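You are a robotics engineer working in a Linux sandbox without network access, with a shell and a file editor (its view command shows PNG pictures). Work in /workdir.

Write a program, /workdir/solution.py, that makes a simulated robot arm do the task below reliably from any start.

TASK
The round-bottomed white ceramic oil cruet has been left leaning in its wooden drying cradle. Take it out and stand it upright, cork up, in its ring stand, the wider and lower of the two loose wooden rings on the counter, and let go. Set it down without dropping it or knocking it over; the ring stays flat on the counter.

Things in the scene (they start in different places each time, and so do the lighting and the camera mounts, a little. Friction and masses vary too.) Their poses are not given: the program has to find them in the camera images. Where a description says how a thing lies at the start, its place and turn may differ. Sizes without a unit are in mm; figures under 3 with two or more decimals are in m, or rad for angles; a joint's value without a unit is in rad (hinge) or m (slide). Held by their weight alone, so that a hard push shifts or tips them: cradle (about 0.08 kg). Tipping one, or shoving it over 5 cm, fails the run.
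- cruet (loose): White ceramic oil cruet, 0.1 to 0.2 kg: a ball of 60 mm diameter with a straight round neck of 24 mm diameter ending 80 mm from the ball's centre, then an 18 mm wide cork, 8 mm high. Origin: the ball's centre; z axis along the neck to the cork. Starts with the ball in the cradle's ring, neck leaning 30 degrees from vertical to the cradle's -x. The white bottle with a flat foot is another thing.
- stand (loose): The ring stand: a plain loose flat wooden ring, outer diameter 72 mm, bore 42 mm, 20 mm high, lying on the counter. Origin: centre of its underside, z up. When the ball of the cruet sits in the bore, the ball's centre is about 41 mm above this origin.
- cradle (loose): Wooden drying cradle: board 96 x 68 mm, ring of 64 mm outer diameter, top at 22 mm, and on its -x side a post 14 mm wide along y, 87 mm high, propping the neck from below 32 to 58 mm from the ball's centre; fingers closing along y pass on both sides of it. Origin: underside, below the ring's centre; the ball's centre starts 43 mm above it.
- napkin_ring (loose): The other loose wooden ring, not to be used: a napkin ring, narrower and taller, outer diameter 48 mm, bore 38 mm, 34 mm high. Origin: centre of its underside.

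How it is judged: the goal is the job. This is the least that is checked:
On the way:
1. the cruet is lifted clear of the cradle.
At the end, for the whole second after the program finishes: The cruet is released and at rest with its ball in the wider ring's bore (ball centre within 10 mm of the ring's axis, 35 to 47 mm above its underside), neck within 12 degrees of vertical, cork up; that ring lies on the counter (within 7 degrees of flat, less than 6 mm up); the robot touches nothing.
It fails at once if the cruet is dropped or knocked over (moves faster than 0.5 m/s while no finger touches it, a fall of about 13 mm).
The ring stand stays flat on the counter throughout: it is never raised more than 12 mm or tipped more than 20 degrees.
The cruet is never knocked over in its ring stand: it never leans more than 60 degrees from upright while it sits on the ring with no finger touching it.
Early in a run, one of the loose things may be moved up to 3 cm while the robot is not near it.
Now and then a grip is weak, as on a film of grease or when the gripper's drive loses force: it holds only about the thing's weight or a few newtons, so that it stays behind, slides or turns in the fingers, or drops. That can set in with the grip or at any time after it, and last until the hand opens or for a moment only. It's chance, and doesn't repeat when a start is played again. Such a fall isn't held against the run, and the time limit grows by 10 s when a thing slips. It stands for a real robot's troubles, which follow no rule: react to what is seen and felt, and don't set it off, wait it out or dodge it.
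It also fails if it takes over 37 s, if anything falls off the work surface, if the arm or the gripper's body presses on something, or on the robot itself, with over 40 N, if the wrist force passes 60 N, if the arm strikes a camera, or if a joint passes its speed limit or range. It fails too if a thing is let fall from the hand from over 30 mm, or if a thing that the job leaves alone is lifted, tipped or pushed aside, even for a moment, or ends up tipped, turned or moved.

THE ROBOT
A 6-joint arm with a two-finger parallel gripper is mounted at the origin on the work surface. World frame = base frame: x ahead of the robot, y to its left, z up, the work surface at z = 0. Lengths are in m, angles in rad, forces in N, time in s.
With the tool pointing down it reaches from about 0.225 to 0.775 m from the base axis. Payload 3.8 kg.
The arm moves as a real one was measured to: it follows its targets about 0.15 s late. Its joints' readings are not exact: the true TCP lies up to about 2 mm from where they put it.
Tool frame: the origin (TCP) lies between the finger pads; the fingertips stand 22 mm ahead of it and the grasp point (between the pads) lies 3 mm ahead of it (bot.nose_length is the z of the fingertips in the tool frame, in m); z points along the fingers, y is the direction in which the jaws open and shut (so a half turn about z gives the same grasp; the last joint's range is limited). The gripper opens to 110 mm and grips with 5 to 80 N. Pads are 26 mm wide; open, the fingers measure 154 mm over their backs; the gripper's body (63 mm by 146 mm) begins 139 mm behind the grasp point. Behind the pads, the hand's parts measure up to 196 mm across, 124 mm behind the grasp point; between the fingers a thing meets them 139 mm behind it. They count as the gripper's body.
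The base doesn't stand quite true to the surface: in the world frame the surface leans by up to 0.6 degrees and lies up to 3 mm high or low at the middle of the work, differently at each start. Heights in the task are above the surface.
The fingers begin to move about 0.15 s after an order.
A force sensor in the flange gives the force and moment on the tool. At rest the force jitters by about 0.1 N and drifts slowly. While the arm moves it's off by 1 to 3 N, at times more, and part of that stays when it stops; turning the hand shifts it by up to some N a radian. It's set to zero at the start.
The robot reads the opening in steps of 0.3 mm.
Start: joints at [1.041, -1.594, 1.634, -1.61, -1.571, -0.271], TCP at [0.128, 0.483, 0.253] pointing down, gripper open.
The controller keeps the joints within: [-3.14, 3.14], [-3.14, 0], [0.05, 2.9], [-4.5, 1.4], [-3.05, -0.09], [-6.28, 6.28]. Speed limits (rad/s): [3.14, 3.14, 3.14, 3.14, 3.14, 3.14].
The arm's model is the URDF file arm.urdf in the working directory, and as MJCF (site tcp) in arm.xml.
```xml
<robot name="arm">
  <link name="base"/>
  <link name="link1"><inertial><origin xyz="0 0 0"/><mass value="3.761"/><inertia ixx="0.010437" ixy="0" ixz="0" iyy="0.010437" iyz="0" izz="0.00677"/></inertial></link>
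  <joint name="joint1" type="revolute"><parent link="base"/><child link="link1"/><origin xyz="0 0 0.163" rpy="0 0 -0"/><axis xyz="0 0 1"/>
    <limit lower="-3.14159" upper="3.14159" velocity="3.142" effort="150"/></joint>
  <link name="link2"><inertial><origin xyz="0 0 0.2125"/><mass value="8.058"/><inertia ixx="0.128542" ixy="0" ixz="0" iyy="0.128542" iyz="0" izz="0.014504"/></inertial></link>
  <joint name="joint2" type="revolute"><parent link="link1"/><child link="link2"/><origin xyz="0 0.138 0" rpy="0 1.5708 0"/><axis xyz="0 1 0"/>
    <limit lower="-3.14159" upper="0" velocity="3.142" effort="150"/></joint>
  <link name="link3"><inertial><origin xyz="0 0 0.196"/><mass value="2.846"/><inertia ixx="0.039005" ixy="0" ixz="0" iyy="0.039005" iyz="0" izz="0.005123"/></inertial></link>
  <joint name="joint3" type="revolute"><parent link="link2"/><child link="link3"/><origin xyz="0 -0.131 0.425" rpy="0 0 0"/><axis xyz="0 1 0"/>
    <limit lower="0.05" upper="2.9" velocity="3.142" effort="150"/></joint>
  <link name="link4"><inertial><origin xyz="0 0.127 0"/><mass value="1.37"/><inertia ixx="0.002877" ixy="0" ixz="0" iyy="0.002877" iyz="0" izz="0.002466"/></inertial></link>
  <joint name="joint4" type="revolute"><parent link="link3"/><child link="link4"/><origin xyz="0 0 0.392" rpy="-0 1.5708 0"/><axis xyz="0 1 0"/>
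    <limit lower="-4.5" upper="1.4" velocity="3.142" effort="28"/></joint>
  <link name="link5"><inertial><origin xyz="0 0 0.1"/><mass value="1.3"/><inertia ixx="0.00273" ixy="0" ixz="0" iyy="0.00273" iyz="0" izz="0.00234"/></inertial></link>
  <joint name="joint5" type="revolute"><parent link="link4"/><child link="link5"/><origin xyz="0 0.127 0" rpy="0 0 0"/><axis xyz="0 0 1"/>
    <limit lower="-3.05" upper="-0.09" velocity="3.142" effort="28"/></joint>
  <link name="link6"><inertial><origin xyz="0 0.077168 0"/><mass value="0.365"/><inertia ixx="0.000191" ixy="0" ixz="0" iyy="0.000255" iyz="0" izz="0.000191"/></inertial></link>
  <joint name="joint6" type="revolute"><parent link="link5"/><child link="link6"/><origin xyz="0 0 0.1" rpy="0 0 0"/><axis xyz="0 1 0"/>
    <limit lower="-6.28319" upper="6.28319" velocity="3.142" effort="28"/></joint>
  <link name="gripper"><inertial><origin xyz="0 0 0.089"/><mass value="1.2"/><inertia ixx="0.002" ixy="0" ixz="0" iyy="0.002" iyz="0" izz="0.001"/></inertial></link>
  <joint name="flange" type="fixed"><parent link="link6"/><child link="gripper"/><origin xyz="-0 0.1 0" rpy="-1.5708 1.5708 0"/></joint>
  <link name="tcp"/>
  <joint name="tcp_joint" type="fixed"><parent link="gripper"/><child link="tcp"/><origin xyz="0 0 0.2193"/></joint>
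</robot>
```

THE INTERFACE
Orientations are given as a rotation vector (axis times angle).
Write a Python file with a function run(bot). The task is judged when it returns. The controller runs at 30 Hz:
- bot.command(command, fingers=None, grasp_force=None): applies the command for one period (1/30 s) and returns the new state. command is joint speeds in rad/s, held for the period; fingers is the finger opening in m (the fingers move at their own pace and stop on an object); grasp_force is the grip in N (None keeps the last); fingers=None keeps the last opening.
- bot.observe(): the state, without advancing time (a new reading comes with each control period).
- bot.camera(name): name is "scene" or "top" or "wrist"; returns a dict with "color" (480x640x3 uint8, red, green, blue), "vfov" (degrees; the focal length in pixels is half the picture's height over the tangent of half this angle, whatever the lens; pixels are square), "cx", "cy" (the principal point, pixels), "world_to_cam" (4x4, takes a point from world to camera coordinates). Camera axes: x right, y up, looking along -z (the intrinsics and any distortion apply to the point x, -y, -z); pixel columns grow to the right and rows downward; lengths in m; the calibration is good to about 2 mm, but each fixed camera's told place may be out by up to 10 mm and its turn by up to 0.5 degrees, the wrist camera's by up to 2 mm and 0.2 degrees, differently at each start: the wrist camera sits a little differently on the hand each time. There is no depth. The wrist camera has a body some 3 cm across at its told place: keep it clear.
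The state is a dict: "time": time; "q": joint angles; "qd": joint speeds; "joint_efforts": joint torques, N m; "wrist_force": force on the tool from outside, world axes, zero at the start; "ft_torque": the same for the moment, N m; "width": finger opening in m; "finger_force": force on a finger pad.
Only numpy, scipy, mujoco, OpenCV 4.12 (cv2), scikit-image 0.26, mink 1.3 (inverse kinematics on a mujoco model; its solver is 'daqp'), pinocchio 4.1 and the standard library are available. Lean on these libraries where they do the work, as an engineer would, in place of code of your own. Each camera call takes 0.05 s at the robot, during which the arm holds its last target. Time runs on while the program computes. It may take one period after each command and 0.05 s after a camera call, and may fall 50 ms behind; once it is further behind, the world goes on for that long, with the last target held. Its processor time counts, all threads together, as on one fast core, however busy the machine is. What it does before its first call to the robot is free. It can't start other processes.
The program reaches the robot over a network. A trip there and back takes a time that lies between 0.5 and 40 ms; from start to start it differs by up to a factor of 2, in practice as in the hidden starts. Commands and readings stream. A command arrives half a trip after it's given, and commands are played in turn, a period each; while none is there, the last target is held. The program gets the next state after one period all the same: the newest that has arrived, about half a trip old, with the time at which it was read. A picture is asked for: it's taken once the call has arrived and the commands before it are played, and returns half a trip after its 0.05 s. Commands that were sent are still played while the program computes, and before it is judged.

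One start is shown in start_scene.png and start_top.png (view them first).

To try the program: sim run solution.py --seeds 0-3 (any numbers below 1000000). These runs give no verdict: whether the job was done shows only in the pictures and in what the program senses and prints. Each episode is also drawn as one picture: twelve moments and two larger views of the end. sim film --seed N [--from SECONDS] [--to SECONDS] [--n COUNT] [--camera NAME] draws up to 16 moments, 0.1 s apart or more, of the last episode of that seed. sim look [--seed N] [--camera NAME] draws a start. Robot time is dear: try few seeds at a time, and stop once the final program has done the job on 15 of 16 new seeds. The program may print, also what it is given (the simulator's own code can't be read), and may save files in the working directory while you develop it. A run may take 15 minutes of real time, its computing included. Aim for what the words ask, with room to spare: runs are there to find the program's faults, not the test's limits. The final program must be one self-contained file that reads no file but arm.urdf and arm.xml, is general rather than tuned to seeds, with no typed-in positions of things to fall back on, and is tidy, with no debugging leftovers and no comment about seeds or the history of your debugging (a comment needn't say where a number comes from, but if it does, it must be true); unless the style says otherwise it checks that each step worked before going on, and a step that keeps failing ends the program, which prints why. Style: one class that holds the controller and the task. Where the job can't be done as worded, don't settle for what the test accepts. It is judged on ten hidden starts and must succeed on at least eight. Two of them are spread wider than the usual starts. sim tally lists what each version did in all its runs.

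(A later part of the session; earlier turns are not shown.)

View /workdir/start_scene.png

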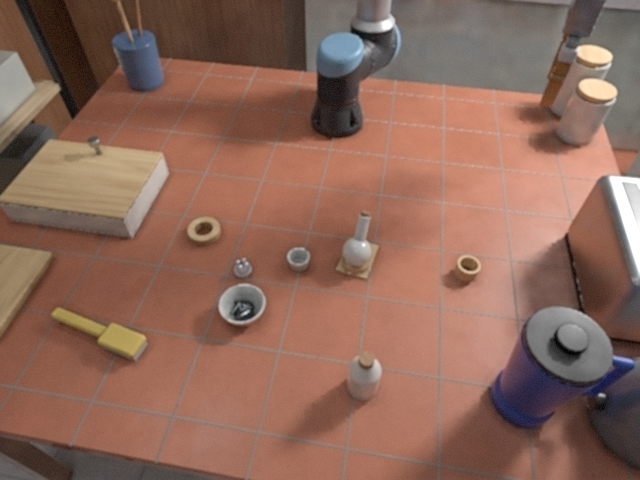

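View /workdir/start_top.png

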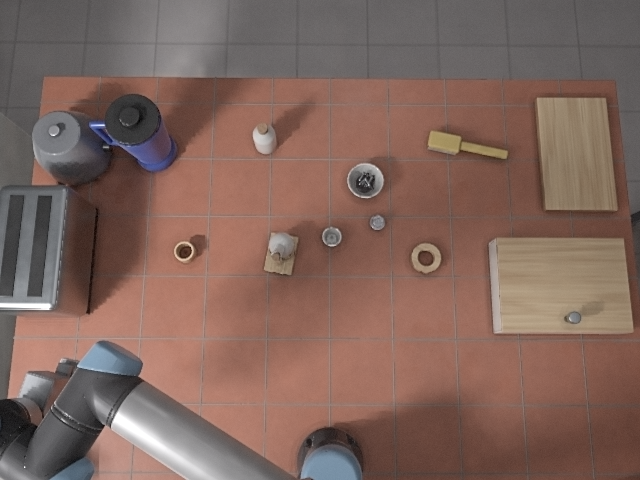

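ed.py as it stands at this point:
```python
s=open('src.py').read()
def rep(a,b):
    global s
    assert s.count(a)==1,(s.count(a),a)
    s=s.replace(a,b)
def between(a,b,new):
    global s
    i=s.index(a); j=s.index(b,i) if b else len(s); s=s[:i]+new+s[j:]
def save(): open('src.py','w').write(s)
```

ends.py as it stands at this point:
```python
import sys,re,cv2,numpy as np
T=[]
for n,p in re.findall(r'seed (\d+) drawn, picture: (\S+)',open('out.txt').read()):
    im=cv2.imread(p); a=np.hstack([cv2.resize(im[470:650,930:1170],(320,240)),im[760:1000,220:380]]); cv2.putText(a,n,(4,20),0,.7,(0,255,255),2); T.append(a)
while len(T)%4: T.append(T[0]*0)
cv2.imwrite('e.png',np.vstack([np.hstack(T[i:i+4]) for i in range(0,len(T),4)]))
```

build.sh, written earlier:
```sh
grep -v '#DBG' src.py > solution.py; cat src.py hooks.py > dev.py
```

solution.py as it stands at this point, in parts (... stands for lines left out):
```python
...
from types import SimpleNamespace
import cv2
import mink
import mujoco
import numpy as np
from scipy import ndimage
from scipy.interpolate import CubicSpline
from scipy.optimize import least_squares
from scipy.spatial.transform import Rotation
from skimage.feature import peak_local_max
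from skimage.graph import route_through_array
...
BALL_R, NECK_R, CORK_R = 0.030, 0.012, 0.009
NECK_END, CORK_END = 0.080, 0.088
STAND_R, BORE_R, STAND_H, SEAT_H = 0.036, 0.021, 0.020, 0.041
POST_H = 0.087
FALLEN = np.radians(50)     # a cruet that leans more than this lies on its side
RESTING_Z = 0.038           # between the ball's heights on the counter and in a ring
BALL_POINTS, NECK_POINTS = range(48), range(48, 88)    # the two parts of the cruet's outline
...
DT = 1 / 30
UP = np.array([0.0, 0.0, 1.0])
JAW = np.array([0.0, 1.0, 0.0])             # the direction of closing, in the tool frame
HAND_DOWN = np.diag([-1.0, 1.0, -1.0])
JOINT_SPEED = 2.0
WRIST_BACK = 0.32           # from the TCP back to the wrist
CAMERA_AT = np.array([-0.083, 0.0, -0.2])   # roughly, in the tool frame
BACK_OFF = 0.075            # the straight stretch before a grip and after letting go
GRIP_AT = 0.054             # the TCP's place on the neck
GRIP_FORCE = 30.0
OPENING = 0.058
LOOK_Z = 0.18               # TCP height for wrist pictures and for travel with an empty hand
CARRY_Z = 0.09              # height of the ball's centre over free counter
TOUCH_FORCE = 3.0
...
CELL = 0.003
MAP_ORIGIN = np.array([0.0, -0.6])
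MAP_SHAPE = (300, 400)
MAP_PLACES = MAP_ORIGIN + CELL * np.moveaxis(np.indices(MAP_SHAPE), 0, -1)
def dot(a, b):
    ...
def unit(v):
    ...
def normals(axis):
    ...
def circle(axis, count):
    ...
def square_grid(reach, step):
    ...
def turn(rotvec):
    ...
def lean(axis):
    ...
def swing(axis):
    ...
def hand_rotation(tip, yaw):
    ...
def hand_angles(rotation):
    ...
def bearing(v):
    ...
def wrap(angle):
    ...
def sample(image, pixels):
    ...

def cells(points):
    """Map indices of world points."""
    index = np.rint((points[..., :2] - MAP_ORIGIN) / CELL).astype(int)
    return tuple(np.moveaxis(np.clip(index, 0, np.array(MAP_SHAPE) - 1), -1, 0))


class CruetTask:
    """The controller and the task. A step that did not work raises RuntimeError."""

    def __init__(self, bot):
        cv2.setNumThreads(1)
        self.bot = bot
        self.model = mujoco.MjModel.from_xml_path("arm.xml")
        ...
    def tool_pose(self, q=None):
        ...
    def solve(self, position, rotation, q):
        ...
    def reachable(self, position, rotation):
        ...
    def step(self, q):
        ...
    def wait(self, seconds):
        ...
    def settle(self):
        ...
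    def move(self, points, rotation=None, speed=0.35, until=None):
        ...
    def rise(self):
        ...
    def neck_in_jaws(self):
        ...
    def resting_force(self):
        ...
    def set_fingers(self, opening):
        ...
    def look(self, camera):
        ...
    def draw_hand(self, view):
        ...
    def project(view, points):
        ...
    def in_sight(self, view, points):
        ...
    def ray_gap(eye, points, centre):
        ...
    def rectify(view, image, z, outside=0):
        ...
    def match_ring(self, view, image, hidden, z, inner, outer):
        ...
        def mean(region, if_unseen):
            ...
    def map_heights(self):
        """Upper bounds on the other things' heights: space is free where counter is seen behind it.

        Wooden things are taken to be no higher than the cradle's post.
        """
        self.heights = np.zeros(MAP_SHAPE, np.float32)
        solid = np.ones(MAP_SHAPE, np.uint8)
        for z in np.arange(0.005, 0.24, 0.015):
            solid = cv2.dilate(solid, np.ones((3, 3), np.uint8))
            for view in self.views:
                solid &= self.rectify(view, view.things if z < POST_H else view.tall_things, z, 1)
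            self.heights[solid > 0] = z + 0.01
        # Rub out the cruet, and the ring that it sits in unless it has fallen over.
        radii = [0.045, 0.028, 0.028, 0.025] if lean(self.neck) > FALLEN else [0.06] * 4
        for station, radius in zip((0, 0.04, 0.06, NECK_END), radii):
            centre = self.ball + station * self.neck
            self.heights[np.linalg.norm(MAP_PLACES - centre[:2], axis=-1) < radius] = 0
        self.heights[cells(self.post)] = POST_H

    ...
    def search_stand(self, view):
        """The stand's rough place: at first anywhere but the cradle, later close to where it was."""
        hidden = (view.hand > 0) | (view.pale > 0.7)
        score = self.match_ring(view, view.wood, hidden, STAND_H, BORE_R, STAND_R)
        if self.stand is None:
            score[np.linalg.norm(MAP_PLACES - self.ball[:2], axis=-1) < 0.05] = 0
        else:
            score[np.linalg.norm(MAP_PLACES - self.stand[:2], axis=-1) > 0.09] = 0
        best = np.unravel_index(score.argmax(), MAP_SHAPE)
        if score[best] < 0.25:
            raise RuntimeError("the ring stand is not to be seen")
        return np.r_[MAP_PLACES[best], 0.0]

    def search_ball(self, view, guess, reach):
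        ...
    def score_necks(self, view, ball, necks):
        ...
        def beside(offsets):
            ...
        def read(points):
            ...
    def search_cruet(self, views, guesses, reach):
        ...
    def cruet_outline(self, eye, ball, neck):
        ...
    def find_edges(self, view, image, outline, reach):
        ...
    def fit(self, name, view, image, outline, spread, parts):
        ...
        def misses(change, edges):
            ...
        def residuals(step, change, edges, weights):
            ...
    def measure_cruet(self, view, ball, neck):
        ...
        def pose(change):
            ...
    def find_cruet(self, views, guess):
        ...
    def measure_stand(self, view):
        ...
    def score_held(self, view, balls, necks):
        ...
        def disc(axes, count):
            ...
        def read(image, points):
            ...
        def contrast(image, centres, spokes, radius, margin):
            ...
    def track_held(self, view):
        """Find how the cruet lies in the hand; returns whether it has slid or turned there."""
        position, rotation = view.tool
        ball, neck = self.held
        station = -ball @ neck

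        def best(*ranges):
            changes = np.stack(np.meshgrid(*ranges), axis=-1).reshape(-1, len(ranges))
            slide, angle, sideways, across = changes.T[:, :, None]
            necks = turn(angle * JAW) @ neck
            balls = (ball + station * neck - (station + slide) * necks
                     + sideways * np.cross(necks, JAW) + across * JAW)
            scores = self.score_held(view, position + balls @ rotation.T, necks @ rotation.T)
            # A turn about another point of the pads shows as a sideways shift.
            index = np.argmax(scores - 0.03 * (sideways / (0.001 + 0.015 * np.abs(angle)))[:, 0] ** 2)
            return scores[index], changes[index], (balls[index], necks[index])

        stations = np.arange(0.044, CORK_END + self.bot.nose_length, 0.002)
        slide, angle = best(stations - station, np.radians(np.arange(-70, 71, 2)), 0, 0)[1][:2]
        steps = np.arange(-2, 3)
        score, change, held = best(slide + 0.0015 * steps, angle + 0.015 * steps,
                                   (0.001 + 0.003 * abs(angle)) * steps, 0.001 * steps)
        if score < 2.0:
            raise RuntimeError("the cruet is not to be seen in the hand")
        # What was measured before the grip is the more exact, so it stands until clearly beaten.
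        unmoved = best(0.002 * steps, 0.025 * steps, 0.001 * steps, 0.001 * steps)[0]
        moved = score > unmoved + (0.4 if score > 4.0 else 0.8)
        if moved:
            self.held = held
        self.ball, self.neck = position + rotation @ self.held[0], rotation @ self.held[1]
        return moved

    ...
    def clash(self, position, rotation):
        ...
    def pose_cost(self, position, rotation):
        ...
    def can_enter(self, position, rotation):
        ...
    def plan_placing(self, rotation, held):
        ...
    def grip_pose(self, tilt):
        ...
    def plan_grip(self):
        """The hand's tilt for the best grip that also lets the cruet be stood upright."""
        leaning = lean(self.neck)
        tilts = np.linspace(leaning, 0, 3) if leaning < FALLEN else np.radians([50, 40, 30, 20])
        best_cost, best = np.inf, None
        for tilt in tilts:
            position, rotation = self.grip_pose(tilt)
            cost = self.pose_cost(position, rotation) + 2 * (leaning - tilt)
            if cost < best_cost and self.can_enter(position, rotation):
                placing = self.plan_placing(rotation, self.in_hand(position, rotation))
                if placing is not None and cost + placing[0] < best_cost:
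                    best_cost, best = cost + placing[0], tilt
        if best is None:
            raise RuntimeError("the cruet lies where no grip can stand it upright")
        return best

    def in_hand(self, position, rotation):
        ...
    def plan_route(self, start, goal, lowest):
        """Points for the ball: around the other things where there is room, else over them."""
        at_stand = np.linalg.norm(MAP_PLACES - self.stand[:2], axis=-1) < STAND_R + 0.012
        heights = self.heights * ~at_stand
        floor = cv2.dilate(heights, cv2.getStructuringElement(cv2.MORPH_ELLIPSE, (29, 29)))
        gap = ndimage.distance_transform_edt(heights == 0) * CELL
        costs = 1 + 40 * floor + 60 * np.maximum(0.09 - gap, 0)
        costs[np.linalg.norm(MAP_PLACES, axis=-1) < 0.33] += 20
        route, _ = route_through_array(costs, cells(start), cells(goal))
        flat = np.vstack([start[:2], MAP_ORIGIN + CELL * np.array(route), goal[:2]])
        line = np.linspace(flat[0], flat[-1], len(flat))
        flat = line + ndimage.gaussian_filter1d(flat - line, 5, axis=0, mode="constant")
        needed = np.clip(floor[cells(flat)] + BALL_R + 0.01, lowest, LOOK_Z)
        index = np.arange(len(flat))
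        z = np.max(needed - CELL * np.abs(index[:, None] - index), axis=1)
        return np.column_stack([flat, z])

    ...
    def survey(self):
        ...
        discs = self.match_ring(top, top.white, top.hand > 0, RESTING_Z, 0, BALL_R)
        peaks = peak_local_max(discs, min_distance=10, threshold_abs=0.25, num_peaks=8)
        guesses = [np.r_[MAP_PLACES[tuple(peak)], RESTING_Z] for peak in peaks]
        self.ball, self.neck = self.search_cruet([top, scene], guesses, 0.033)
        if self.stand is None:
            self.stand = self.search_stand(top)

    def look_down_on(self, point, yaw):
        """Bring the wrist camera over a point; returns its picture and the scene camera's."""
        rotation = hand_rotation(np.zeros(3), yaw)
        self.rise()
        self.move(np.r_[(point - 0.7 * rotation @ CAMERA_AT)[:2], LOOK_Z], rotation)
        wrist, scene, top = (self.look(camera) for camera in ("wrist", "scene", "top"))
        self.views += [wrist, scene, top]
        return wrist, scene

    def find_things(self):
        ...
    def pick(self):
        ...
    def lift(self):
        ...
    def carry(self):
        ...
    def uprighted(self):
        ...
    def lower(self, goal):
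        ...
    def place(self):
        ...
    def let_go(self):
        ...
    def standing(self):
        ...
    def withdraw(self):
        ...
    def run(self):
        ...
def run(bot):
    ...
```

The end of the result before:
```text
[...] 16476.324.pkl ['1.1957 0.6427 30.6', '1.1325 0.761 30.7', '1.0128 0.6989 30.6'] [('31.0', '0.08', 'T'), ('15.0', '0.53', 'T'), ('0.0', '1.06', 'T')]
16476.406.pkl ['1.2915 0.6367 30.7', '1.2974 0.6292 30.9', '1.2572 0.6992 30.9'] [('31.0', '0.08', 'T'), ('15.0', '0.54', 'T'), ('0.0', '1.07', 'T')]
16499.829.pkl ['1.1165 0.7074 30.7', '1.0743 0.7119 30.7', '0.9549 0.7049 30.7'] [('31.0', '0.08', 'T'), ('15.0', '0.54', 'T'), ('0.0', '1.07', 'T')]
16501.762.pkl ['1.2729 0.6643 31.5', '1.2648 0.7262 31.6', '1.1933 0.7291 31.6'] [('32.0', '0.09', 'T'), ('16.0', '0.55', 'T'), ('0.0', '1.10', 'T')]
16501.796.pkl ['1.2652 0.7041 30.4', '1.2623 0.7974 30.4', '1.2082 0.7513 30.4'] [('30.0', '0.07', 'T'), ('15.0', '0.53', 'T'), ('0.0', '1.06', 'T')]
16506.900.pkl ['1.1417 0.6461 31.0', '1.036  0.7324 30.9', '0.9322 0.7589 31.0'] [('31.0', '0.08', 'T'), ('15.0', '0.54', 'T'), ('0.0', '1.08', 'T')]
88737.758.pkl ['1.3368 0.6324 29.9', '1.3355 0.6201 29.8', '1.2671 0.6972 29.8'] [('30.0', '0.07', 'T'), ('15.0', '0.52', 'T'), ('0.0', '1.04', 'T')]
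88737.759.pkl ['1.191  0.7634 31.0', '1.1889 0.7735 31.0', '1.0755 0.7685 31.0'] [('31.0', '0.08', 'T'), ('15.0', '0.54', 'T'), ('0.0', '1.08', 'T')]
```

```bash
cd /workdir; python - <<'E'
from ed import *
rep('''        at_stand = np.linalg.norm(MAP_PLACES - self.stand[:2], axis=-1) < STAND_R + 0.012
        heights = self.heights * ~at_stand
        floor = cv2.dilate(heights, cv2''','''        floor = cv2.dilate(self.heights, cv2''')
rep("distance_transform_edt(heights == 0)","distance_transform_edt(self.heights < STAND_H + 0.001)")
rep("        # Rub out the cruet","        self.heights[map_distance(self.stand) < STAND_R + 0.012] = STAND_H\n        # Rub out the cruet")
rep('''            centre = self.ball + station * self.neck
            self.heights[np.linalg.norm(MAP_PLACES - centre[:2], axis=-1) < radius] = 0''','''            self.heights[map_distance(self.ball + station * self.neck) < radius] = 0''')
rep("np.linalg.norm(MAP_PLACES - self.ball[:2], axis=-1)","map_distance(self.ball)")
rep("np.linalg.norm(MAP_PLACES - self.stand[:2], axis=-1)","map_distance(self.stand)")
rep("costs[np.linalg.norm(MAP_PLACES, axis=-1) < 0.33] += 20","costs[map_distance(np.zeros(2)) < 0.33] += 20       # too close to the robot's base")
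rep("class CruetTask:",'''def map_distance(point):
    """How far each cell of the map is from a point."""
    return np.linalg.norm(MAP_PLACES - point[:2], axis=-1)


class CruetTask:''')
save()
E
sh build.sh; mv data/run_* old/; sim run t_drop.py --seeds 18-20 > out.txt;  sim run t_lift.py --seeds 21 >> out.txt; grep -v "fit \|stand score" out.txt | cut -c1-170; python ends.py; sim tally | tail -6
```

View /workdir/e.png

```text
seed 18: ran (25.74 s, 0.54 s of it while the program computed)
  peaks (forces smoothed over 0.04 s; joint_speed as a share of its limit): {'wrist_N': 2.57, 'joint_speed': 0.43}
  printed:
    data/run_17971.525.pkl
       cruet scores [1.2864 0.6414 0.6196]
    1.87 stand [ 0.4434  0.1766 -0.0022]
       cruet scores [1.4422]
    3.33 cruet [ 0.4769 -0.1723  0.0464] [ 31.426  165.1302]
       option 31.0 0.09050383386141363 True
       option 16.0 0.554144001922336 True
       option 0.0 1.0969750246119954 True
       grip 0.09050383386141363 31.426019570763472
    4.77 cruet [ 0.4759 -0.1725  0.0441] [ 31.294  165.9335]
    7.96 held 5.62 [ 0.0045  0.015  -0.001   0.001 ] (array([0.    , 0.001 , 0.0585]), array([-0.0173,  0.    , -0.9999])) 0.02142 30
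          unmoved 5.58 False
       route 0.618 [0.09 0.09] 0.09000000357627869
    10.3 s: the cruet slipped out of the fingers
       cruet scores [1.4738 0.6385 0.6282]
       cruet scores [1.4457]
    14.62 cruet [ 0.2928 -0.1658  0.0321] [ 99.3124 144.2583]
       option 50.0 12.550444836266182 False
       option 40.0 8.752164151638503 False
       option 30.0 3.5283399065487604 False
       option 20.0 2.783372619867623 False
    14.6 s: the cruet lies where no grip can stand it upright
       cruet scores [1.4661 0.6406 0.6241]
       cruet scores [1.4454]
    17.79 cruet [ 0.2928 -0.1658  0.0321] [ 99.3587 144.1933]
       option 50.0 12.550432036609267 False
       option 40.0 8.752151351981588 False
       option 30.0 3.529141339265335 False
       option 20.0 2.784988284957689 False
    17.8 s: the cruet lies where no grip can stand it upright
       cruet scores [1.4668 0.6399 0.6259]
       cruet scores [1.4475]
    20.98 cruet [ 0.2928 -0.1658  0.0322] [ 99.1091 144.2216]
       option 50.0 12.537344673707588 False
       option 40.0 8.73906398907991 False
       option 30.0 3.5182416513833514 False
       option 20.0 2.776276272095399 False
    21.0 s: the cruet lies where no grip can stand it upright
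       cruet scores [1.4687 0.6397 0.6259]
       cruet scores [1.445]
    24.17 cruet [ 0.2928 -0.1658  0.0322] [ 99.5476 144.1989]
       option 50.0 12.553094209881337 False
       option 40.0 8.754813525253654 False
       option 30.0 3.533768709710187 False
       option 20.0 2.791580852575325 False
    24.2 s: the cruet lies where no grip can stand it upright
    Giving up: the steps above keep failing.
seed 19: ran (33.94 s, 0.38 s of it while the program computed)
  peaks (forces smoothed over 0.04 s; joint_speed as a share of its limit): {'wrist_N': 2.42, 'joint_speed': 0.59}
  printed:
    data/run_17971.523.pkl
       cruet scores [1.1656 0.6673 0.5742]
    1.88 stand [ 0.4936  0.1899 -0.0036]
       cruet scores [1.3307]
    3.17 cruet [0.5447 0.0015 0.0418] [ 31.5736 149.0355]
       option 32.0 0.09221561532309216 True
       option 16.0 0.5568263045798628 True
       option 0.0 1.1021256572443392 True
       grip 0.09221561532309216 31.5735743265913
    4.78 cruet [0.5468 0.0017 0.0408] [ 31.009  148.1406]
    7.98 held 5.09 [ 0.0015  0.0698 -0.0012  0.001 ] (array([0.0032, 0.001 , 0.0554]), array([-0.0796,  0.    , -0.9968])) 0.020655 30
          unmoved 5.02 False
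       route 0.399 [0.09 0.09] 0.09000000357627869
    10.1 s: the cruet slipped out of the fingers
       cruet scores [1.5579 0.6478 0.5732]
       cruet scores [1.5288]
    15.22 cruet [0.3797 0.078  0.0281] [104.3341 101.4641]
       option 50.0 2.476567859419461 True
       option 40.0 2.483232069523908 True
       option 30.0 2.669912318157128 True
       option 20.0 2.9586635164716113 True
       grip 3.3551056467789517 50.0
    18.06 cruet [0.3854 0.0784 0.0289] [102.9293 101.6306]
    21.26 held 5.20 [0.0033 0.0998 0.0024 0.002 ] (array([-0.0343,  0.002 ,  0.0458]), array([ 0.7339, -0.    , -0.6793])) 0.0204 30
          unmoved 5.07 False
       route 0.252 [0.15 0.15] 0.15000000596046448
    25.32 held 3.67 [0.0018 0.1696 0.     0.002 ] (array([-0.0322,  0.002 ,  0.0457]), array([ 0.6847, -0.    , -0.7288])) 0.0204 30
          unmoved 3.43 False
    25.32 stand [ 0.5166  0.2044 -0.0015]
    27.02 held 3.00 [0.0028 0.0897 0.0013 0.002 ] (array([-0.0351,  0.002 ,  0.0442]), array([ 0.7407, -0.    , -0.6719])) 0.0204 30
          unmoved 3.06 False
    28.98 touched True [-0.0001 -0.      0.0184]
    29.24 held 3.23 [0.0018 0.0897 0.     0.002 ] (array([-0.0352,  0.002 ,  0.0426]), array([ 0.7407, -0.    , -0.6719])) 0.0204 30
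          unmoved 3.04 False
       cruet scores [1.0672]
    32.44 cruet [0.5177 0.2043 0.0391] [  1.0105 -32.0569]
    32.4 s: the cruet stands in its ring, 1.0 degrees from upright.
seed 20: ran (34.54 s, 0.37 s of it while the program computed)
  peaks (forces smoothed over 0.04 s; joint_speed as a share of its limit): {'wrist_N': 7.75, 'joint_speed': 0.6}
  printed:
    data/run_17971.573.pkl
       cruet scores [1.2914 0.6295 0.5769]
    1.80 stand [ 0.4831  0.2237 -0.0036]
       cruet scores [1.4349]
    3.60 cruet [ 0.3947 -0.2572  0.0457] [  31.132  -179.3456]
       option 31.0 0.08716383696832533 True
       option 16.0 0.5488032616522985 True
       option 0.0 1.0867110436835565 True
       grip 0.08716383696832533 31.131978176662315
    5.36 cruet [ 0.3934 -0.2579  0.0446] [  30.8808 -179.2542]
    8.59 held 5.51 [ 0.007 -0.015  0.     0.002] (array([-0.0006,  0.002 ,  0.061 ]), array([ 0.0106, -0.    , -0.9999])) 0.02142 30
          unmoved 5.49 False
       route 0.489 [0.09 0.09] 0.09000000357627869
    10.6 s: the cruet slipped out of the fingers
       cruet scores [1.5978 0.6323 0.5723]
       cruet scores [1.5519]
    15.52 cruet [ 0.3877 -0.0245  0.0313] [104.5897  92.6695]
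       option 50.0 2.485489010276928 True
       option 40.0 2.492153220381375 True
       option 30.0 2.6788334690145947 True
       option 20.0 2.967584667329078 True
       grip 3.3095373530635963 50.0
    18.27 cruet [ 0.3927 -0.0231  0.0307] [104.6639  92.9054]
    21.50 held 4.86 [ 0.0025  0.1047 -0.0013  0.001 ] (array([-0.036 ,  0.001 ,  0.0423]), array([ 0.7508,  0.    , -0.6605])) 0.021165000000000003 30
          unmoved 4.79 False
       route 0.41100000000000003 [0.15 0.15] 0.15000000596046448
    25.60 held 3.95 [ 0.0025  0.1895 -0.0015  0.001 ] (array([-0.033 ,  0.001 ,  0.0456]), array([ 0.6922,  0.    , -0.7217])) 0.021165000000000003 30
          unmoved 3.48 False
    25.60 stand [ 0.4866  0.1996 -0.    ]
    27.43 held 3.82 [ 0.0025  0.1347 -0.0013  0.001 ] (array([-0.0349,  0.001 ,  0.0436]), array([ 0.7307,  0.    , -0.6827])) 0.021165000000000003 30
          unmoved 3.28 False
    29.57 touched True [-0.0001  0.0001  0.0159]
    29.80 held 3.94 [0.003  0.2143 0.     0.001 ] (array([-0.0313,  0.001 ,  0.0479]), array([ 0.6741,  0.    , -0.7387])) 0.021165000000000003 30
          unmoved 3.23 False
       cruet scores [1.0833]
    33.03 cruet [0.4875 0.2021 0.0418] [  1.5147 -91.4311]
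    33.0 s: the cruet stands in its ring, 1.5 degrees from upright.
seed 18 drawn, picture: /workdir/pics/film_26_18.png
seed 19 drawn, picture: /workdir/pics/film_26_19.png
seed 20 drawn, picture: /workdir/pics/film_26_20.png
3 run
seed 21: ran (33.57 s, 0.3 s of it while the program computed)
  peaks (forces smoothed over 0.04 s; joint_speed as a share of its limit): {'wrist_N': 6.41, 'joint_speed': 0.56}
  printed:
    data/run_18005.003.pkl
       cruet scores [1.1061 0.6294 0.6004]
    3.06 stand [ 0.6373 -0.3139 -0.003 ]
       cruet scores [1.3238]
    5.04 cruet [0.6149 0.2707 0.0428] [ 31.0183 146.6824]
       option 31.0 0.08589732012044317 True
       option 16.0 0.546739477499005 True
       option 0.0 1.0827417899829546 True
       grip 0.08589732012044317 31.018267434231724
    6.83 cruet [0.6154 0.2715 0.0427] [ 30.4757 145.0706]
    9.96 held 3.50 [-0.005   0.4339  0.     -0.002 ] (array([ 0.021 , -0.002 ,  0.0443]), array([-0.429 ,  0.    , -0.9033])) 0.00918 0
          unmoved 2.5 True
    10.2 s: the cruet slipped out of the fingers
       cruet scores [1.0875 0.6316 0.598 ]
       cruet scores [1.2638]
    16.25 cruet [0.615  0.2706 0.0421] [ 29.805  145.5736]
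       option 30.0 0.07322584720066298 True
       option 15.0 0.5247715288764916 True
       option 0.0 1.0403898268529002 True
       grip 0.07322584720066298 29.804973063508832
    18.02 cruet [0.6155 0.2714 0.0423] [ 29.2037 143.6664]
    21.15 held 5.34 [0.007 0.    0.001 0.   ] (array([0.0016, 0.    , 0.061 ]), array([-0.0105,  0.    , -0.9999])) 0.02142 30
          unmoved 5.29 False
       route 0.81 [0.09  0.115] 0.11500000208616257
    26.62 held 3.95 [0.0055 0.0349 0.     0.001 ] (array([0.0027, 0.001 , 0.0594]), array([-0.0454,  0.    , -0.999 ])) 0.02142 30
          unmoved 3.9 False
    26.62 stand [ 0.6372 -0.3134 -0.0023]
    28.14 held 4.18 [0.004  0.0349 0.     0.    ] (array([0.0026, 0.    , 0.0579]), array([-0.0454,  0.    , -0.999 ])) 0.02142 30
          unmoved 4.13 False
    30.11 touched True [ 0.0001 -0.0002  0.0185]
    30.38 held 4.31 [0.005  0.0349 0.     0.001 ] (array([0.0027, 0.001 , 0.0589]), array([-0.0454,  0.    , -0.999 ])) 0.02142 30
          unmoved 4.29 False
       cruet scores [0.9822]
    32.14 cruet [ 0.6367 -0.3132  0.0413] [  0.4473 -60.9569]
    32.1 s: the cruet stands in its ring, 0.4 degrees from upright.
seed 21 drawn, picture: /workdir/pics/film_27_21.png
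1 run
version 6, t_drop.py: 2 runs, on seeds 14-15; peak wrist force 8 N, highest fall 40 mm, largest shift of a thing to be left alone 0 mm
version 7, t_lift.py: 1 runs, on seeds 16; peak wrist force 7 N, highest fall 7 mm, largest shift of a thing to be left alone 0 mm
version 8, t_slide.py: 1 runs, on seeds 17; peak wrist force 8 N, highest fall 0 mm, largest shift of a thing to be left alone 0 mm
version 9, t_drop.py: 3 runs, on seeds 18-20; peak wrist force 8 N, highest fall 44 mm, largest shift of a thing to be left alone 0 mm
version 10, t_lift.py: 1 runs, on seeds 21; peak wrist force 6 N, highest fall 0 mm, largest shift of a thing to be left alone 0 mm
The program as it stands hasn't run.
```

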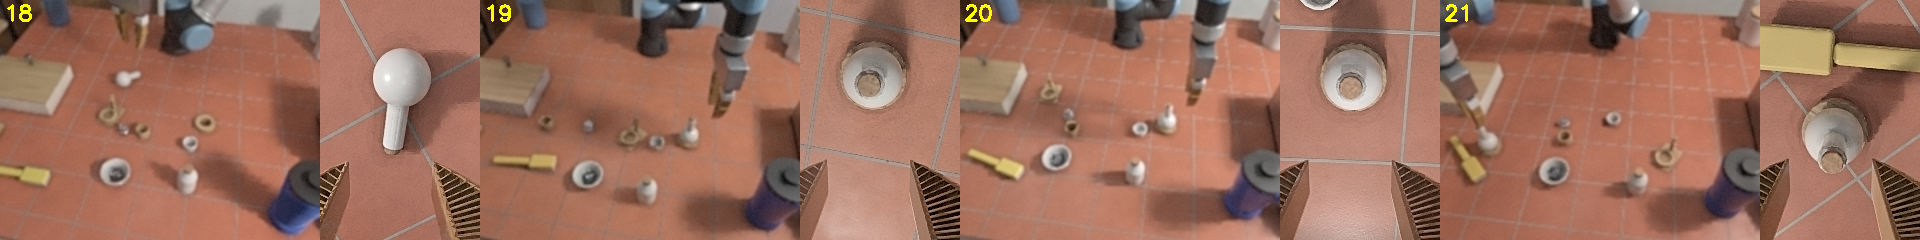

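```bash
cd /workdir; python - <<'E'
from ed import *
rep("        costs[map_distance(np.zeros(2)) < 0.33] += 20       # too close to the robot's base\n","        # The arm has little room to work close to its base.\n        costs += np.interp(map_distance(np.zeros(2)), [0.31, 0.36, 0.42], [20, 3, 0])\n")
rep("np.radians([50, 40, 30, 20])","np.radians([50, 40, 28])")
rep("        moved = score > unmoved + (0.4 if score > 4.0 else 0.8)\n","""        # Seen from low down, the glaze mirrors the counter and the rim is hard to make out.
        good_view = score > 4.0 and lean(unit(view.eye - position)) < np.radians(60)
        moved = score > unmoved + (0.4 if good_view else 0.9)
""")
rep("A weak","A weak") if False else None
rep("    def look_down_on(self, point, yaw):","    def look_down_on(self, point, yaw):")
save()
E
sh build.sh; cat solution.py; awk 'length>104' solution.py
```

```text
"""Take the oil cruet out of its cradle and stand it upright in its ring stand.

The fixed cameras say roughly where things are; outlines fitted to wrist pictures say exactly.
The cruet is held by the neck, carried around the other things and lowered until it is felt to sit.
"""
from types import SimpleNamespace

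import cv2
import mink
import mujoco
import numpy as np
from scipy import ndimage
from scipy.interpolate import CubicSpline
from scipy.optimize import least_squares
from scipy.spatial.transform import Rotation
from skimage.feature import peak_local_max
from skimage.graph import route_through_array

# The things (m). Places on the cruet are measured from the ball's centre along the neck.
BALL_R, NECK_R, CORK_R = 0.030, 0.012, 0.009
NECK_END, CORK_END = 0.080, 0.088
STAND_R, BORE_R, STAND_H, SEAT_H = 0.036, 0.021, 0.020, 0.041
POST_H = 0.087
FALLEN = np.radians(50)     # a cruet that leans more than this lies on its side
RESTING_Z = 0.038           # between the ball's heights on the counter and in a ring
BALL_POINTS, NECK_POINTS = range(48), range(48, 88)    # the two parts of the cruet's outline

# The robot.
DT = 1 / 30
UP = np.array([0.0, 0.0, 1.0])
JAW = np.array([0.0, 1.0, 0.0])             # the direction of closing, in the tool frame
HAND_DOWN = np.diag([-1.0, 1.0, -1.0])
JOINT_SPEED = 2.0
WRIST_BACK = 0.32           # from the TCP back to the wrist
CAMERA_AT = np.array([-0.083, 0.0, -0.2])   # roughly, in the tool frame
BACK_OFF = 0.075            # the straight stretch before a grip and after letting go
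GRIP_AT = 0.054             # the TCP's place on the neck
GRIP_FORCE = 30.0
OPENING = 0.058
LOOK_Z = 0.18               # TCP height for wrist pictures and for travel with an empty hand
CARRY_Z = 0.09              # height of the ball's centre over free counter
TOUCH_FORCE = 3.0

# The map of the counter: rows run along x, columns along y.
CELL = 0.003
MAP_ORIGIN = np.array([0.0, -0.6])
MAP_SHAPE = (300, 400)
MAP_PLACES = MAP_ORIGIN + CELL * np.moveaxis(np.indices(MAP_SHAPE), 0, -1)


def dot(a, b):
    return np.einsum("...i,...i", a, b)


def unit(v):
    return v / np.maximum(np.linalg.norm(v, axis=-1, keepdims=True), 1e-9)


def normals(axis):
    """Two unit vectors at right angles to the axis and to each other, as rows."""
    x, y, z = axis
    k = 1 / (1 + z + 1e-9)
    return np.array([[1 - x * x * k, -x * y * k, -x], [-x * y * k, 1 - y * y * k, -y]])


def circle(axis, count):
    """Unit vectors spread evenly around the axis."""
    angles = np.arange(count) * (2 * np.pi / count)
    return np.column_stack([np.cos(angles), np.sin(angles)]) @ normals(axis)


def square_grid(reach, step):
    steps = np.arange(-reach, reach + step / 2, step)
    return np.stack(np.meshgrid(steps, steps), axis=-1).reshape(-1, 2)


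def turn(rotvec):
    return Rotation.from_rotvec(rotvec).as_matrix()


def lean(axis):
    """The angle of a unit vector from the vertical."""
    return np.arccos(np.clip(axis[2], -1, 1))


def swing(axis):
    """The rotation vector that tips the vertical onto the axis."""
    return unit(np.cross(UP, axis)) * lean(axis)


def hand_rotation(tip, yaw):
    """The hand pointing down, its camera toward the bearing yaw, then tipped by a rotation vector."""
    return turn(tip) @ turn(UP * yaw) @ HAND_DOWN


def hand_angles(rotation):
    """The inverse of hand_rotation."""
    tip = swing(-rotation[:, 2])
    flat = turn(-tip) @ rotation @ HAND_DOWN
    return tip, np.arctan2(flat[1, 0], flat[0, 0])


def bearing(v):
    return np.arctan2(v[1], v[0])


def wrap(angle):
    return (angle + np.pi) % (2 * np.pi) - np.pi


def sample(image, pixels):
    """Interpolated values at (column, row) positions."""
    grid = np.float32(pixels).reshape(len(pixels), -1, 2) if pixels.size else np.zeros((1, 1, 2), "f")
    values = cv2.remap(image, grid, None, cv2.INTER_LINEAR, borderMode=cv2.BORDER_REPLICATE)
    return np.resize(values, pixels.shape[:-1])


def cells(points):
    """Map indices of world points."""
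    index = np.rint((points[..., :2] - MAP_ORIGIN) / CELL).astype(int)
    return tuple(np.moveaxis(np.clip(index, 0, np.array(MAP_SHAPE) - 1), -1, 0))


def map_distance(point):
    """How far each cell of the map is from a point."""
    return np.linalg.norm(MAP_PLACES - point[:2], axis=-1)


class CruetTask:
    """The controller and the task. A step that did not work raises RuntimeError."""

    def __init__(self, bot):
        cv2.setNumThreads(1)
        self.bot = bot
        self.model = mujoco.MjModel.from_xml_path("arm.xml")
        self.arm = mink.Configuration(self.model)
        self.tcp_task = mink.FrameTask("tcp", "site", position_cost=1.0, orientation_cost=0.3)
        self.neck_directions = np.vstack([
            np.sin(tilt) * circle(UP, 1 + int(72 * np.sin(tilt))) + np.cos(tilt) * UP
            for tilt in np.radians(np.arange(0, 109, 6))])
        self.opening = OPENING
        self.views = []         # the pictures that the height map is made from
        self.heights = None
        self.post = None        # points on top of the cradle's post
        self.stand = None       # centre of the stand's underside
        self.ball = None        # the cruet's ball centre and neck direction in the world
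        self.neck = None
        self.held = None        # the same two in the tool frame while the cruet is in the hand
        self.state = bot.observe()
        self.target = np.array(self.state["q"])
        self.home = self.target.copy()

    # ---------------------------------------------------------------- motion

    def tool_pose(self, q=None):
        """The TCP's position and rotation at the given joints, or else at the commanded ones."""
        self.arm.update(self.target if q is None else q)
        pose = self.arm.get_transform_frame_to_world("tcp", "site").as_matrix()
        return pose[:3, 3], pose[:3, :3]

    def solve(self, position, rotation, q):
        """Joints near q that give the TCP this pose, or None if there are none."""
        self.arm.update(q)
        self.tcp_task.set_target(
            mink.SE3.from_rotation_and_translation(mink.SO3.from_matrix(rotation), position))
        low, high = self.model.jnt_range.T
        for _ in range(15):
            step = mink.solve_ik(self.arm, [self.tcp_task], 1.0, "daqp", damping=1e-6, limits=[])
            size = np.abs(step).max()
            q = np.clip(self.arm.q + step / max(1.0, size / 0.5), low + 0.12, high - 0.12)
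            if size < 3e-3:
                return q
            self.arm.update(q)
        return None

    def reachable(self, position, rotation):
        """Whether the arm can take this pose with its wrist well clear of its own base."""
        wrist = position - WRIST_BACK * rotation[:, 2]
        seed = np.r_[bearing(wrist), self.home[1:5], bearing(wrist) - hand_angles(rotation)[1]]
        return np.hypot(*wrist[:2]) > 0.22 and self.solve(position, rotation, seed) is not None

    def step(self, q):
        self.state = self.bot.command((q - self.target) / DT, self.opening, GRIP_FORCE)
        self.target = q

    def wait(self, seconds):
        for _ in range(round(seconds / DT)):
            self.step(self.target)

    def settle(self):
        for _ in range(20):
            if np.abs(self.state["q"] - self.target).max() < 6e-4:
                break
            self.step(self.target)

    def move(self, points, rotation=None, speed=0.35, until=None):
        """Take the TCP, or the ball if it is held, through the points while turning the hand.

        Returns whether the condition `until` cut the move short.
        """
        position, start = self.tool_pose()
        pivot = np.zeros(3) if self.held is None else self.held[0]
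        points = np.vstack([position + start @ pivot, points])
        along = np.r_[0, np.cumsum(np.linalg.norm(np.diff(points, axis=0), axis=1) + 1e-9)]
        tip, yaw = hand_angles(start)
        end_tip, end_yaw = hand_angles(start if rotation is None else rotation)
        tipping, yawing = end_tip - tip, wrap(end_yaw - yaw)
        angle = np.hypot(np.linalg.norm(tipping), yawing)

        knots = np.linspace(0, 1, 4 + int(along[-1] / 0.02 + angle / 0.2))
        joints = [self.target]
        for u in knots[1:]:
            turned = hand_rotation(tip + u * tipping, yaw + u * yawing)
            point = np.array([np.interp(u * along[-1], along, column) for column in points.T])
            joints.append(self.solve(point - turned @ pivot, turned, joints[-1]))
            if joints[-1] is None:
                raise RuntimeError("the arm cannot reach along the planned path")
        path = CubicSpline(knots, joints)

        turn_rate, gentleness = (1.4, 1.7) if self.held is None else (0.7, 3.5)
        duration = max(0.3, along[-1] / speed, gentleness * np.sqrt(along[-1]), angle / turn_rate,
                       np.sqrt(angle), np.pi / 2 * np.abs(path(knots, 1)).max() / JOINT_SPEED)
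        for phase in np.linspace(0, np.pi, int(duration / DT) + 2)[1:]:
            self.step(path((1 - np.cos(phase)) / 2))
            if self.held is not None and not self.neck_in_jaws():
                raise RuntimeError("the cruet slipped out of the fingers")
            if until is not None and until():
                return True
        return False

    def rise(self):
        """Bring the empty hand up to travelling height."""
        position = self.tool_pose()[0]
        if position[2] < LOOK_Z - 0.005:
            self.move(np.r_[position[:2], LOOK_Z])

    def neck_in_jaws(self):
        return CORK_R < self.state["width"] < 2 * NECK_R + 0.008

    def resting_force(self):
        """The force sensor's present offset."""
        self.settle()
        readings = []
        for _ in range(3):
            self.step(self.target)
            readings.append(self.state["wrist_force"])
        return np.mean(readings, axis=0)

    def set_fingers(self, opening):
        """Order an opening and wait for the fingers to stop."""
        self.opening = opening
        self.wait(0.3)
        for _ in range(15):
            before = self.state["width"]
            self.wait(0.1)
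            if abs(self.state["width"] - before) < 0.0005:
                break

    # -------------------------------------------------------------- pictures

    def look(self, camera):
        """A picture with its geometry and its colour maps, scaled to the counter's own colour."""
        self.settle()
        shot = self.bot.camera(camera)
        focal = shot["color"].shape[0] / 2 / np.tan(np.radians(shot["vfov"]) / 2)
        intrinsics = np.array([[focal, 0, -shot["cx"]], [0, -focal, -shot["cy"]], [0, 0, -1]])
        extrinsics = np.asarray(shot["world_to_cam"])
        view = SimpleNamespace(matrix=intrinsics @ extrinsics[:3], width=self.state["width"],
                               eye=np.linalg.inv(extrinsics)[:3, 3],
                               tool=self.tool_pose(self.state["q"]))
        view.hand = np.zeros(shot["color"].shape[:2], np.uint8)
        if camera == "wrist":
            self.draw_hand(view)

        red, green, blue = cv2.split(cv2.GaussianBlur(np.float32(shot["color"]) + 1, (0, 0), 0.6))
        warmth, yellow = (red - blue) / (red + blue), (green - blue) / (red + blue)
        some_warmth, some_yellow = warmth[::6, ::6], yellow[::6, ::6]
        tiles = (some_warmth > 0.12) & (some_yellow < 0.45 * some_warmth)
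        if not tiles.any():
            raise RuntimeError(f"the {camera} camera does not see the counter")
        tile_warmth = np.median(some_warmth[tiles])
        tile_hue = np.median(some_yellow[tiles] / some_warmth[tiles])
        woodiness = (yellow - tile_hue * warmth) / tile_warmth
        view.pale = 1 - warmth / tile_warmth
        view.ceramic = np.maximum(view.pale - 2 * np.maximum(woodiness, 0), -0.1)
        view.white = np.clip((view.ceramic - 0.25) / 0.3, 0, 1)
        view.wood = np.clip(woodiness / 0.15, 0, 1)
        view.bright = np.log(green)

        # What is not counter, less the thin grout lines, padded for the calibration's error.
        square = np.ones((9, 9) if camera == "wrist" else (5, 5), np.uint8)
        padding = np.ones((11, 11), np.uint8)
        not_wood = cv2.morphologyEx(np.uint8(view.pale > 0.55), cv2.MORPH_OPEN, square) | view.hand
        view.tall_things = cv2.dilate(not_wood, padding)
        view.things = cv2.dilate(not_wood | (view.wood > 0.6), padding)
        view.wood *= view.pale < 0.7
        return view

    def draw_hand(self, view):
        """Mark the pixels that the fingers and their carriage cover."""
        position, rotation = view.tool
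        sections = [(0.024, 0.011, 0.004), (-0.10, 0.020, 0.034)]   # z, half width, thickness
        parts = [[(x, side * (view.width / 2 + y), z) for z, half, thick in sections
                  for x in (-half, half) for y in (-0.002, thick)] for side in (-1, 1)]
        parts.append([(x, y, -0.10) for x in (-0.020, 0.06) for y in (-0.13, 0.13)])
        for corners in parts:
            pixels = self.project(view, np.array(corners) @ rotation.T + position)
            cv2.fillConvexPoly(view.hand, cv2.convexHull(np.int32(np.rint(pixels))), 1)

    @staticmethod
    def project(view, points):
        image = points @ view.matrix[:, :3].T + view.matrix[:, 3]
        return image[..., :2] / image[..., 2:]

    def in_sight(self, view, points):
        """Which points are inside the picture and not behind a finger."""
        pixels = self.project(view, points)
        inside = np.all((pixels > 4) & (pixels < np.array(view.hand.shape[::-1]) - 5), axis=-1)
        position, rotation = view.tool
        between = np.abs((points - position) @ rotation[:, 1]) < view.width / 2 + 0.002
        return inside & (between | (sample(view.hand, pixels) == 0))

    @staticmethod
    def ray_gap(eye, points, centre):
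        """How far the lines of sight through the points pass from a centre."""
        rays, offset = points - eye, centre - eye
        return np.sqrt(np.abs(dot(offset, offset) - dot(rays, offset) ** 2 / dot(rays, rays)))

    @staticmethod
    def rectify(view, image, z, outside=0):
        """The image as it falls on the map at height z."""
        plane = np.array([[0, CELL, MAP_ORIGIN[0]], [CELL, 0, MAP_ORIGIN[1]], [0, 0, z], [0, 0, 1]])
        return cv2.warpPerspective(image, view.matrix @ plane, MAP_SHAPE[::-1], borderValue=outside,
                                   flags=cv2.INTER_LINEAR | cv2.WARP_INVERSE_MAP)

    def match_ring(self, view, image, hidden, z, inner, outer):
        """A map of how well the image shows a level ring (or disc) of these radii at height z."""
        half = int((outer + 0.012) / CELL)
        radius = np.hypot(*np.mgrid[-half:half + 1, -half:half + 1]) * CELL
        ring = (radius >= inner) & (radius <= outer)
        seen = self.rectify(view, np.float32(~hidden), z)
        values = self.rectify(view, image, z) * seen

        def mean(region, if_unseen):
            kernel = region / region.sum()
< truncated lines 346-552 >
... None]
        return (score + read(view.ceramic, collar).mean(axis=1)
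                + np.mean(0.5 * read(view.wood, cork) - read(view.ceramic, cork), axis=1))

    def track_held(self, view):
        """Find how the cruet lies in the hand; returns whether it has slid or turned there."""
        position, rotation = view.tool
        ball, neck = self.held
        station = -ball @ neck

        def best(*ranges):
            changes = np.stack(np.meshgrid(*ranges), axis=-1).reshape(-1, len(ranges))
            slide, angle, sideways, across = changes.T[:, :, None]
            necks = turn(angle * JAW) @ neck
            balls = (ball + station * neck - (station + slide) * necks
                     + sideways * np.cross(necks, JAW) + across * JAW)
            scores = self.score_held(view, position + balls @ rotation.T, necks @ rotation.T)
            # A turn about another point of the pads shows as a sideways shift.
            index = np.argmax(scores - 0.03 * (sideways / (0.001 + 0.015 * np.abs(angle)))[:, 0] ** 2)
            return scores[index], changes[index], (balls[index], necks[index])

        stations = np.arange(0.044, CORK_END + self.bot.nose_length, 0.002)
        slide, angle = best(stations - station, np.radians(np.arange(-70, 71, 2)), 0, 0)[1][:2]
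        steps = np.arange(-2, 3)
        score, change, held = best(slide + 0.0015 * steps, angle + 0.015 * steps,
                                   (0.001 + 0.003 * abs(angle)) * steps, 0.001 * steps)
        if score < 2.0:
            raise RuntimeError("the cruet is not to be seen in the hand")
        # What was measured before the grip is the more exact, so it stands until clearly beaten.
        unmoved = best(0.002 * steps, 0.025 * steps, 0.001 * steps, 0.001 * steps)[0]
        # Seen from low down, the glaze mirrors the counter and the rim is hard to make out.
        good_view = score > 4.0 and lean(unit(view.eye - position)) < np.radians(60)
        moved = score > unmoved + (0.4 if good_view else 0.9)
        if moved:
            self.held = held
        self.ball, self.neck = position + rotation @ self.held[0], rotation @ self.held[1]
        return moved

    # -------------------------------------------------------------- planning

    def clash(self, position, rotation):
        """How deep the open hand, its camera and the wrist reach into the height map."""
        fingers = [(0.012, 0.01, 0.006), (-0.015, 0.013, 0.013), (-0.045, 0.016, 0.02),
                   (-0.08, 0.02, 0.03)]                                 # z, half width, thickness
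        body = [(-0.115, 0.035, 0.1), (-0.16, 0.04, 0.1), (-0.22, 0.05, 0.075),
                (-0.28, 0.06, 0.06), (-0.36, 0.06, 0.06)]               # z, half sizes along x and y
        points = [(i * x, side * (OPENING / 2 + y), z) for z, x, thick in fingers
                  for i in (-1, 0, 1) for y in (0, thick) for side in (-1, 1)]
        points += [(i * x, j * y, z) for z, x, y in body for i, j in square_grid(1, 0.5)]
        points = position + np.vstack([points, CAMERA_AT + 0.025 * circle(UP, 6)]) @ rotation.T
        return max(0.0, np.max(self.heights[cells(points)] - points[:, 2]))

    def pose_cost(self, position, rotation):
        """What it costs to come to this pose along the fingers: clashes first, then a tipped hand."""
        clash = sum(self.clash(position - back * rotation[:, 2], rotation) for back in (0, BACK_OFF))
        return 40 * clash + lean(-rotation[:, 2]) ** 4

    def can_enter(self, position, rotation):
        return (self.reachable(position, rotation)
                and self.reachable(position - BACK_OFF * rotation[:, 2] + 0.05 * UP, rotation))

    def plan_placing(self, rotation, held):
        """The cost and hand rotation of the best way to stand a held cruet in the ring, or None."""
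        upright = turn(-swing(rotation @ held[1])) @ rotation
        options = []
        for yaw in np.radians(np.arange(-180, 180, 20)):
            turned = turn(yaw * UP) @ upright
            position = self.stand + SEAT_H * UP - turned @ held[0]
            options.append((self.pose_cost(position, turned) + 0.2 * abs(yaw), position, turned))
        for cost, position, turned in sorted(options, key=lambda option: option[0]):
            if self.can_enter(position, turned):
                return cost, turned
        return None

    def grip_pose(self, tilt):
        """The TCP pose on the neck with level jaws and the hand tipped toward the cork."""
        rotation = hand_rotation(unit(swing(self.neck)) * tilt, bearing(-self.neck))
        position = self.ball + GRIP_AT * self.neck
        lowest = self.bot.nose_length * np.cos(tilt) + 0.009 * np.sin(tilt)
        position[2] = max(position[2], self.ball[2] - BALL_R + lowest + 0.005)
        return position, rotation

    def plan_grip(self):
        """The hand's tilt for the best grip that also lets the cruet be stood upright."""
        leaning = lean(self.neck)
        tilts = np.linspace(leaning, 0, 3) if leaning < FALLEN else np.radians([50, 40, 28])
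        best_cost, best = np.inf, None
        for tilt in tilts:
            position, rotation = self.grip_pose(tilt)
            cost = self.pose_cost(position, rotation) + 2 * (leaning - tilt)
            if cost < best_cost and self.can_enter(position, rotation):
                placing = self.plan_placing(rotation, self.in_hand(position, rotation))
                if placing is not None and cost + placing[0] < best_cost:
                    best_cost, best = cost + placing[0], tilt
        if best is None:
            raise RuntimeError("the cruet lies where no grip can stand it upright")
        return best

    def in_hand(self, position, rotation):
        """The ball's centre and the neck's direction in the tool frame at this TCP pose."""
        return (self.ball - position) @ rotation, self.neck @ rotation

    def plan_route(self, start, goal, lowest):
        """Points for the ball: around the other things where there is room, else over them."""
        floor = cv2.dilate(self.heights, cv2.getStructuringElement(cv2.MORPH_ELLIPSE, (29, 29)))
        gap = ndimage.distance_transform_edt(self.heights < STAND_H + 0.001) * CELL
        costs = 1 + 40 * floor + 60 * np.maximum(0.09 - gap, 0)
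        # The arm has little room to work close to its base.
        costs += np.interp(map_distance(np.zeros(2)), [0.31, 0.36, 0.42], [20, 3, 0])
        route, _ = route_through_array(costs, cells(start), cells(goal))
        flat = np.vstack([start[:2], MAP_ORIGIN + CELL * np.array(route), goal[:2]])
        line = np.linspace(flat[0], flat[-1], len(flat))
        flat = line + ndimage.gaussian_filter1d(flat - line, 5, axis=0, mode="constant")
        needed = np.clip(floor[cells(flat)] + BALL_R + 0.01, lowest, LOOK_Z)
        index = np.arange(len(flat))
        z = np.max(needed - CELL * np.abs(index[:, None] - index), axis=1)
        return np.column_stack([flat, z])

    # ------------------------------------------------------------- the task

    def survey(self):
        """Find the cruet, and the stand if it is not known, roughly in the fixed cameras."""
        top, scene = self.look("top"), self.look("scene")
        discs = self.match_ring(top, top.white, top.hand > 0, RESTING_Z, 0, BALL_R)
        peaks = peak_local_max(discs, min_distance=10, threshold_abs=0.25, num_peaks=8)
        guesses = [np.r_[MAP_PLACES[tuple(peak)], RESTING_Z] for peak in peaks]
        self.ball, self.neck = self.search_cruet([top, scene], guesses, 0.033)
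        if self.stand is None:
            self.stand = self.search_stand(top)

    def look_down_on(self, point, yaw):
        """Bring the wrist camera over a point; returns its picture and the scene camera's."""
        rotation = hand_rotation(np.zeros(3), yaw)
        self.rise()
        self.move(np.r_[(point - 0.7 * rotation @ CAMERA_AT)[:2], LOOK_Z], rotation)
        wrist, scene, top = (self.look(camera) for camera in ("wrist", "scene", "top"))
        self.views += [wrist, scene, top]
        return wrist, scene

    def find_things(self):
        """Measure the stand (the first time) and the cruet, and map what is around them."""
        self.views = []
        if self.post is None:
            self.stand = None
        self.survey()
        if self.post is None:
            self.measure_stand(self.look_down_on(self.stand, bearing(self.stand))[0])
        views = self.look_down_on(self.ball, bearing(self.ball))
        self.find_cruet(views, np.r_[self.ball[:2], RESTING_Z])
        if self.post is None:
            self.post = self.ball[:2] + np.outer(np.arange(0.032, 0.055, CELL), unit(self.neck[:2]))
        self.map_heights()

    def pick(self):
        """Come up to the cruet, measure it once more and grip its neck."""
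        tilt = self.plan_grip()
        position, rotation = self.grip_pose(tilt)
        self.move(position - BACK_OFF * rotation[:, 2], rotation)
        view = self.look("wrist")
        self.measure_cruet(view, self.search_ball(view, self.ball, 0.036)[0], self.neck)

        position, rotation = self.grip_pose(tilt)
        self.move(position - (BACK_OFF - 0.01) * rotation[:, 2], rotation)
        offset = self.resting_force()
        if self.move(position, speed=0.08,
                     until=lambda: np.linalg.norm(self.state["wrist_force"] - offset) > 10):
            raise RuntimeError("the fingers met something on their way to the neck")
        self.set_fingers(0.0)
        if not self.neck_in_jaws():
            raise RuntimeError("the fingers did not close on the neck")
        self.held = self.in_hand(position, rotation)

    def lift(self):
        """Raise the cruet a little; if the grip lets it slide, put it back and let go."""
        seat, gripped, width = self.ball, self.held, self.state["width"]
        # The post overhangs the ball, so the way out of the cradle slants away from it.
        self.move(seat + 0.016 * unit(self.neck * [-1, -1, 0]) + 0.028 * UP, speed=0.035)
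        self.track_held(self.look("wrist"))
        if np.linalg.norm(self.held[0]) > GRIP_AT + 0.013 or self.state["width"] < width - 0.002:
            self.held = gripped
            self.lower(seat)
            self.let_go()
            raise RuntimeError("the cruet slid in the fingers as it was lifted")

    def carry(self):
        """Bring the cruet upright over the stand."""
        position, rotation = self.tool_pose()
        placing = self.plan_placing(rotation, self.held)
        if placing is None:
            raise RuntimeError("the stand cannot be reached with this grip")
        # A cruet that lay on its side needs room for its neck to swing up.
        height = CARRY_Z + (0.06 if lean(rotation @ self.held[1]) > FALLEN else 0)
        # Stopping short leaves the stand in the wrist camera's sight, past the ball.
        short = 0.05 * unit((placing[1] @ (CAMERA_AT - self.held[0]))[:2])
        route = self.plan_route(position + rotation @ self.held[0], self.stand[:2] - short, height)
        self.move(route[0])
        self.move(route, placing[1], speed=0.2)
        view = self.look("wrist")
        self.track_held(view)
        self.measure_stand(view)
        self.move([np.r_[self.stand[:2], max(self.ball[2], SEAT_H + 0.025)],
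                   self.stand + (SEAT_H + 0.02) * UP], self.uprighted())

    def uprighted(self):
        """The nearest hand rotation that has the held cruet's neck vertical."""
        rotation = self.tool_pose()[1]
        return turn(-swing(rotation @ self.held[1])) @ rotation

    def lower(self, goal):
        """Lower the ball toward a point until it is felt to touch; returns whether it was."""
        offset = self.resting_force()
        touched = self.move(goal, speed=0.01,
                            until=lambda: self.state["wrist_force"][2] - offset[2] > TOUCH_FORCE)
        if touched:
            # The arm lags its target: take the target back to where the touch was felt.
            self.step(np.array(self.state["q"]))
        return touched

    def place(self):
        """Seat the cruet in the stand, let go and see how it stands."""
        if self.track_held(self.look("wrist")):
            self.move(self.stand + (SEAT_H + 0.02) * UP, self.uprighted())
        touched = self.lower(self.stand + (SEAT_H - 0.014) * UP)
        # In a weak grip the neck slides back between the pads before any touch is felt.
        pushed_back = self.track_held(self.look("wrist"))
        if not ((touched or pushed_back) and self.standing()):
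            raise RuntimeError("the cruet has not come to sit upright in the stand")
        self.let_go()
        tip, yaw = hand_angles(self.tool_pose()[1])
        if np.linalg.norm(tip) > np.radians(20):
            self.find_cruet(self.look_down_on(self.ball, yaw), self.ball)
        else:
            self.find_cruet([self.look("wrist"), self.look("scene")], self.ball)
        if not self.standing():
            raise RuntimeError("the cruet did not stay upright in the stand")

    def let_go(self):
        self.held = None
        self.set_fingers(OPENING)
        position, rotation = self.tool_pose()
        self.move(position - BACK_OFF * rotation[:, 2], speed=0.1)

    def standing(self):
        offset = self.ball - self.stand - SEAT_H * UP
        return np.hypot(*offset[:2]) < 0.008 and abs(offset[2]) < 0.018 and lean(self.neck) < np.radians(7)

    def withdraw(self):
        """Free the hand and take it out of the fixed cameras' way."""
        if self.opening < OPENING or self.tool_pose()[0][2] < 0.12:
            self.let_go()
        self.rise()
        position, rotation = self.tool_pose()
        self.move(position, hand_rotation(np.zeros(3), hand_angles(rotation)[1]))
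        aside = bearing(position) + (0.9 if bearing(position) > -0.1 else -0.7)
        self.move([0.32 * np.cos(aside), 0.32 * np.sin(aside), 0.25], hand_rotation(np.zeros(3), aside))

    def run(self):
        for attempt in range(5):
            try:
                if self.held is None or not self.neck_in_jaws():
                    if attempt > 0:
                        self.withdraw()
                    self.find_things()
                    if self.standing():
                        break
                    self.pick()
                    self.lift()
                self.carry()
                self.place()
                break
            except RuntimeError as trouble:
                print(f"{self.state['time']:.1f} s: {trouble}")
        else:
            print("Giving up: the steps above keep failing.")
            return
        print(f"{self.state['time']:.1f} s: the cruet stands in its ring, "
              f"{np.degrees(lean(self.neck)):.1f} degrees from upright.")


def run(bot):
    CruetTask(bot).run()
        score = np.sum((4 * np.clip(strength, 0, 0.7) + inside) * shows, axis=1) / (shows.sum(axis=1) + 2)
        return np.hypot(*offset[:2]) < 0.008 and abs(offset[2]) < 0.018 and lean(self.neck) < np.radians(7)
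```

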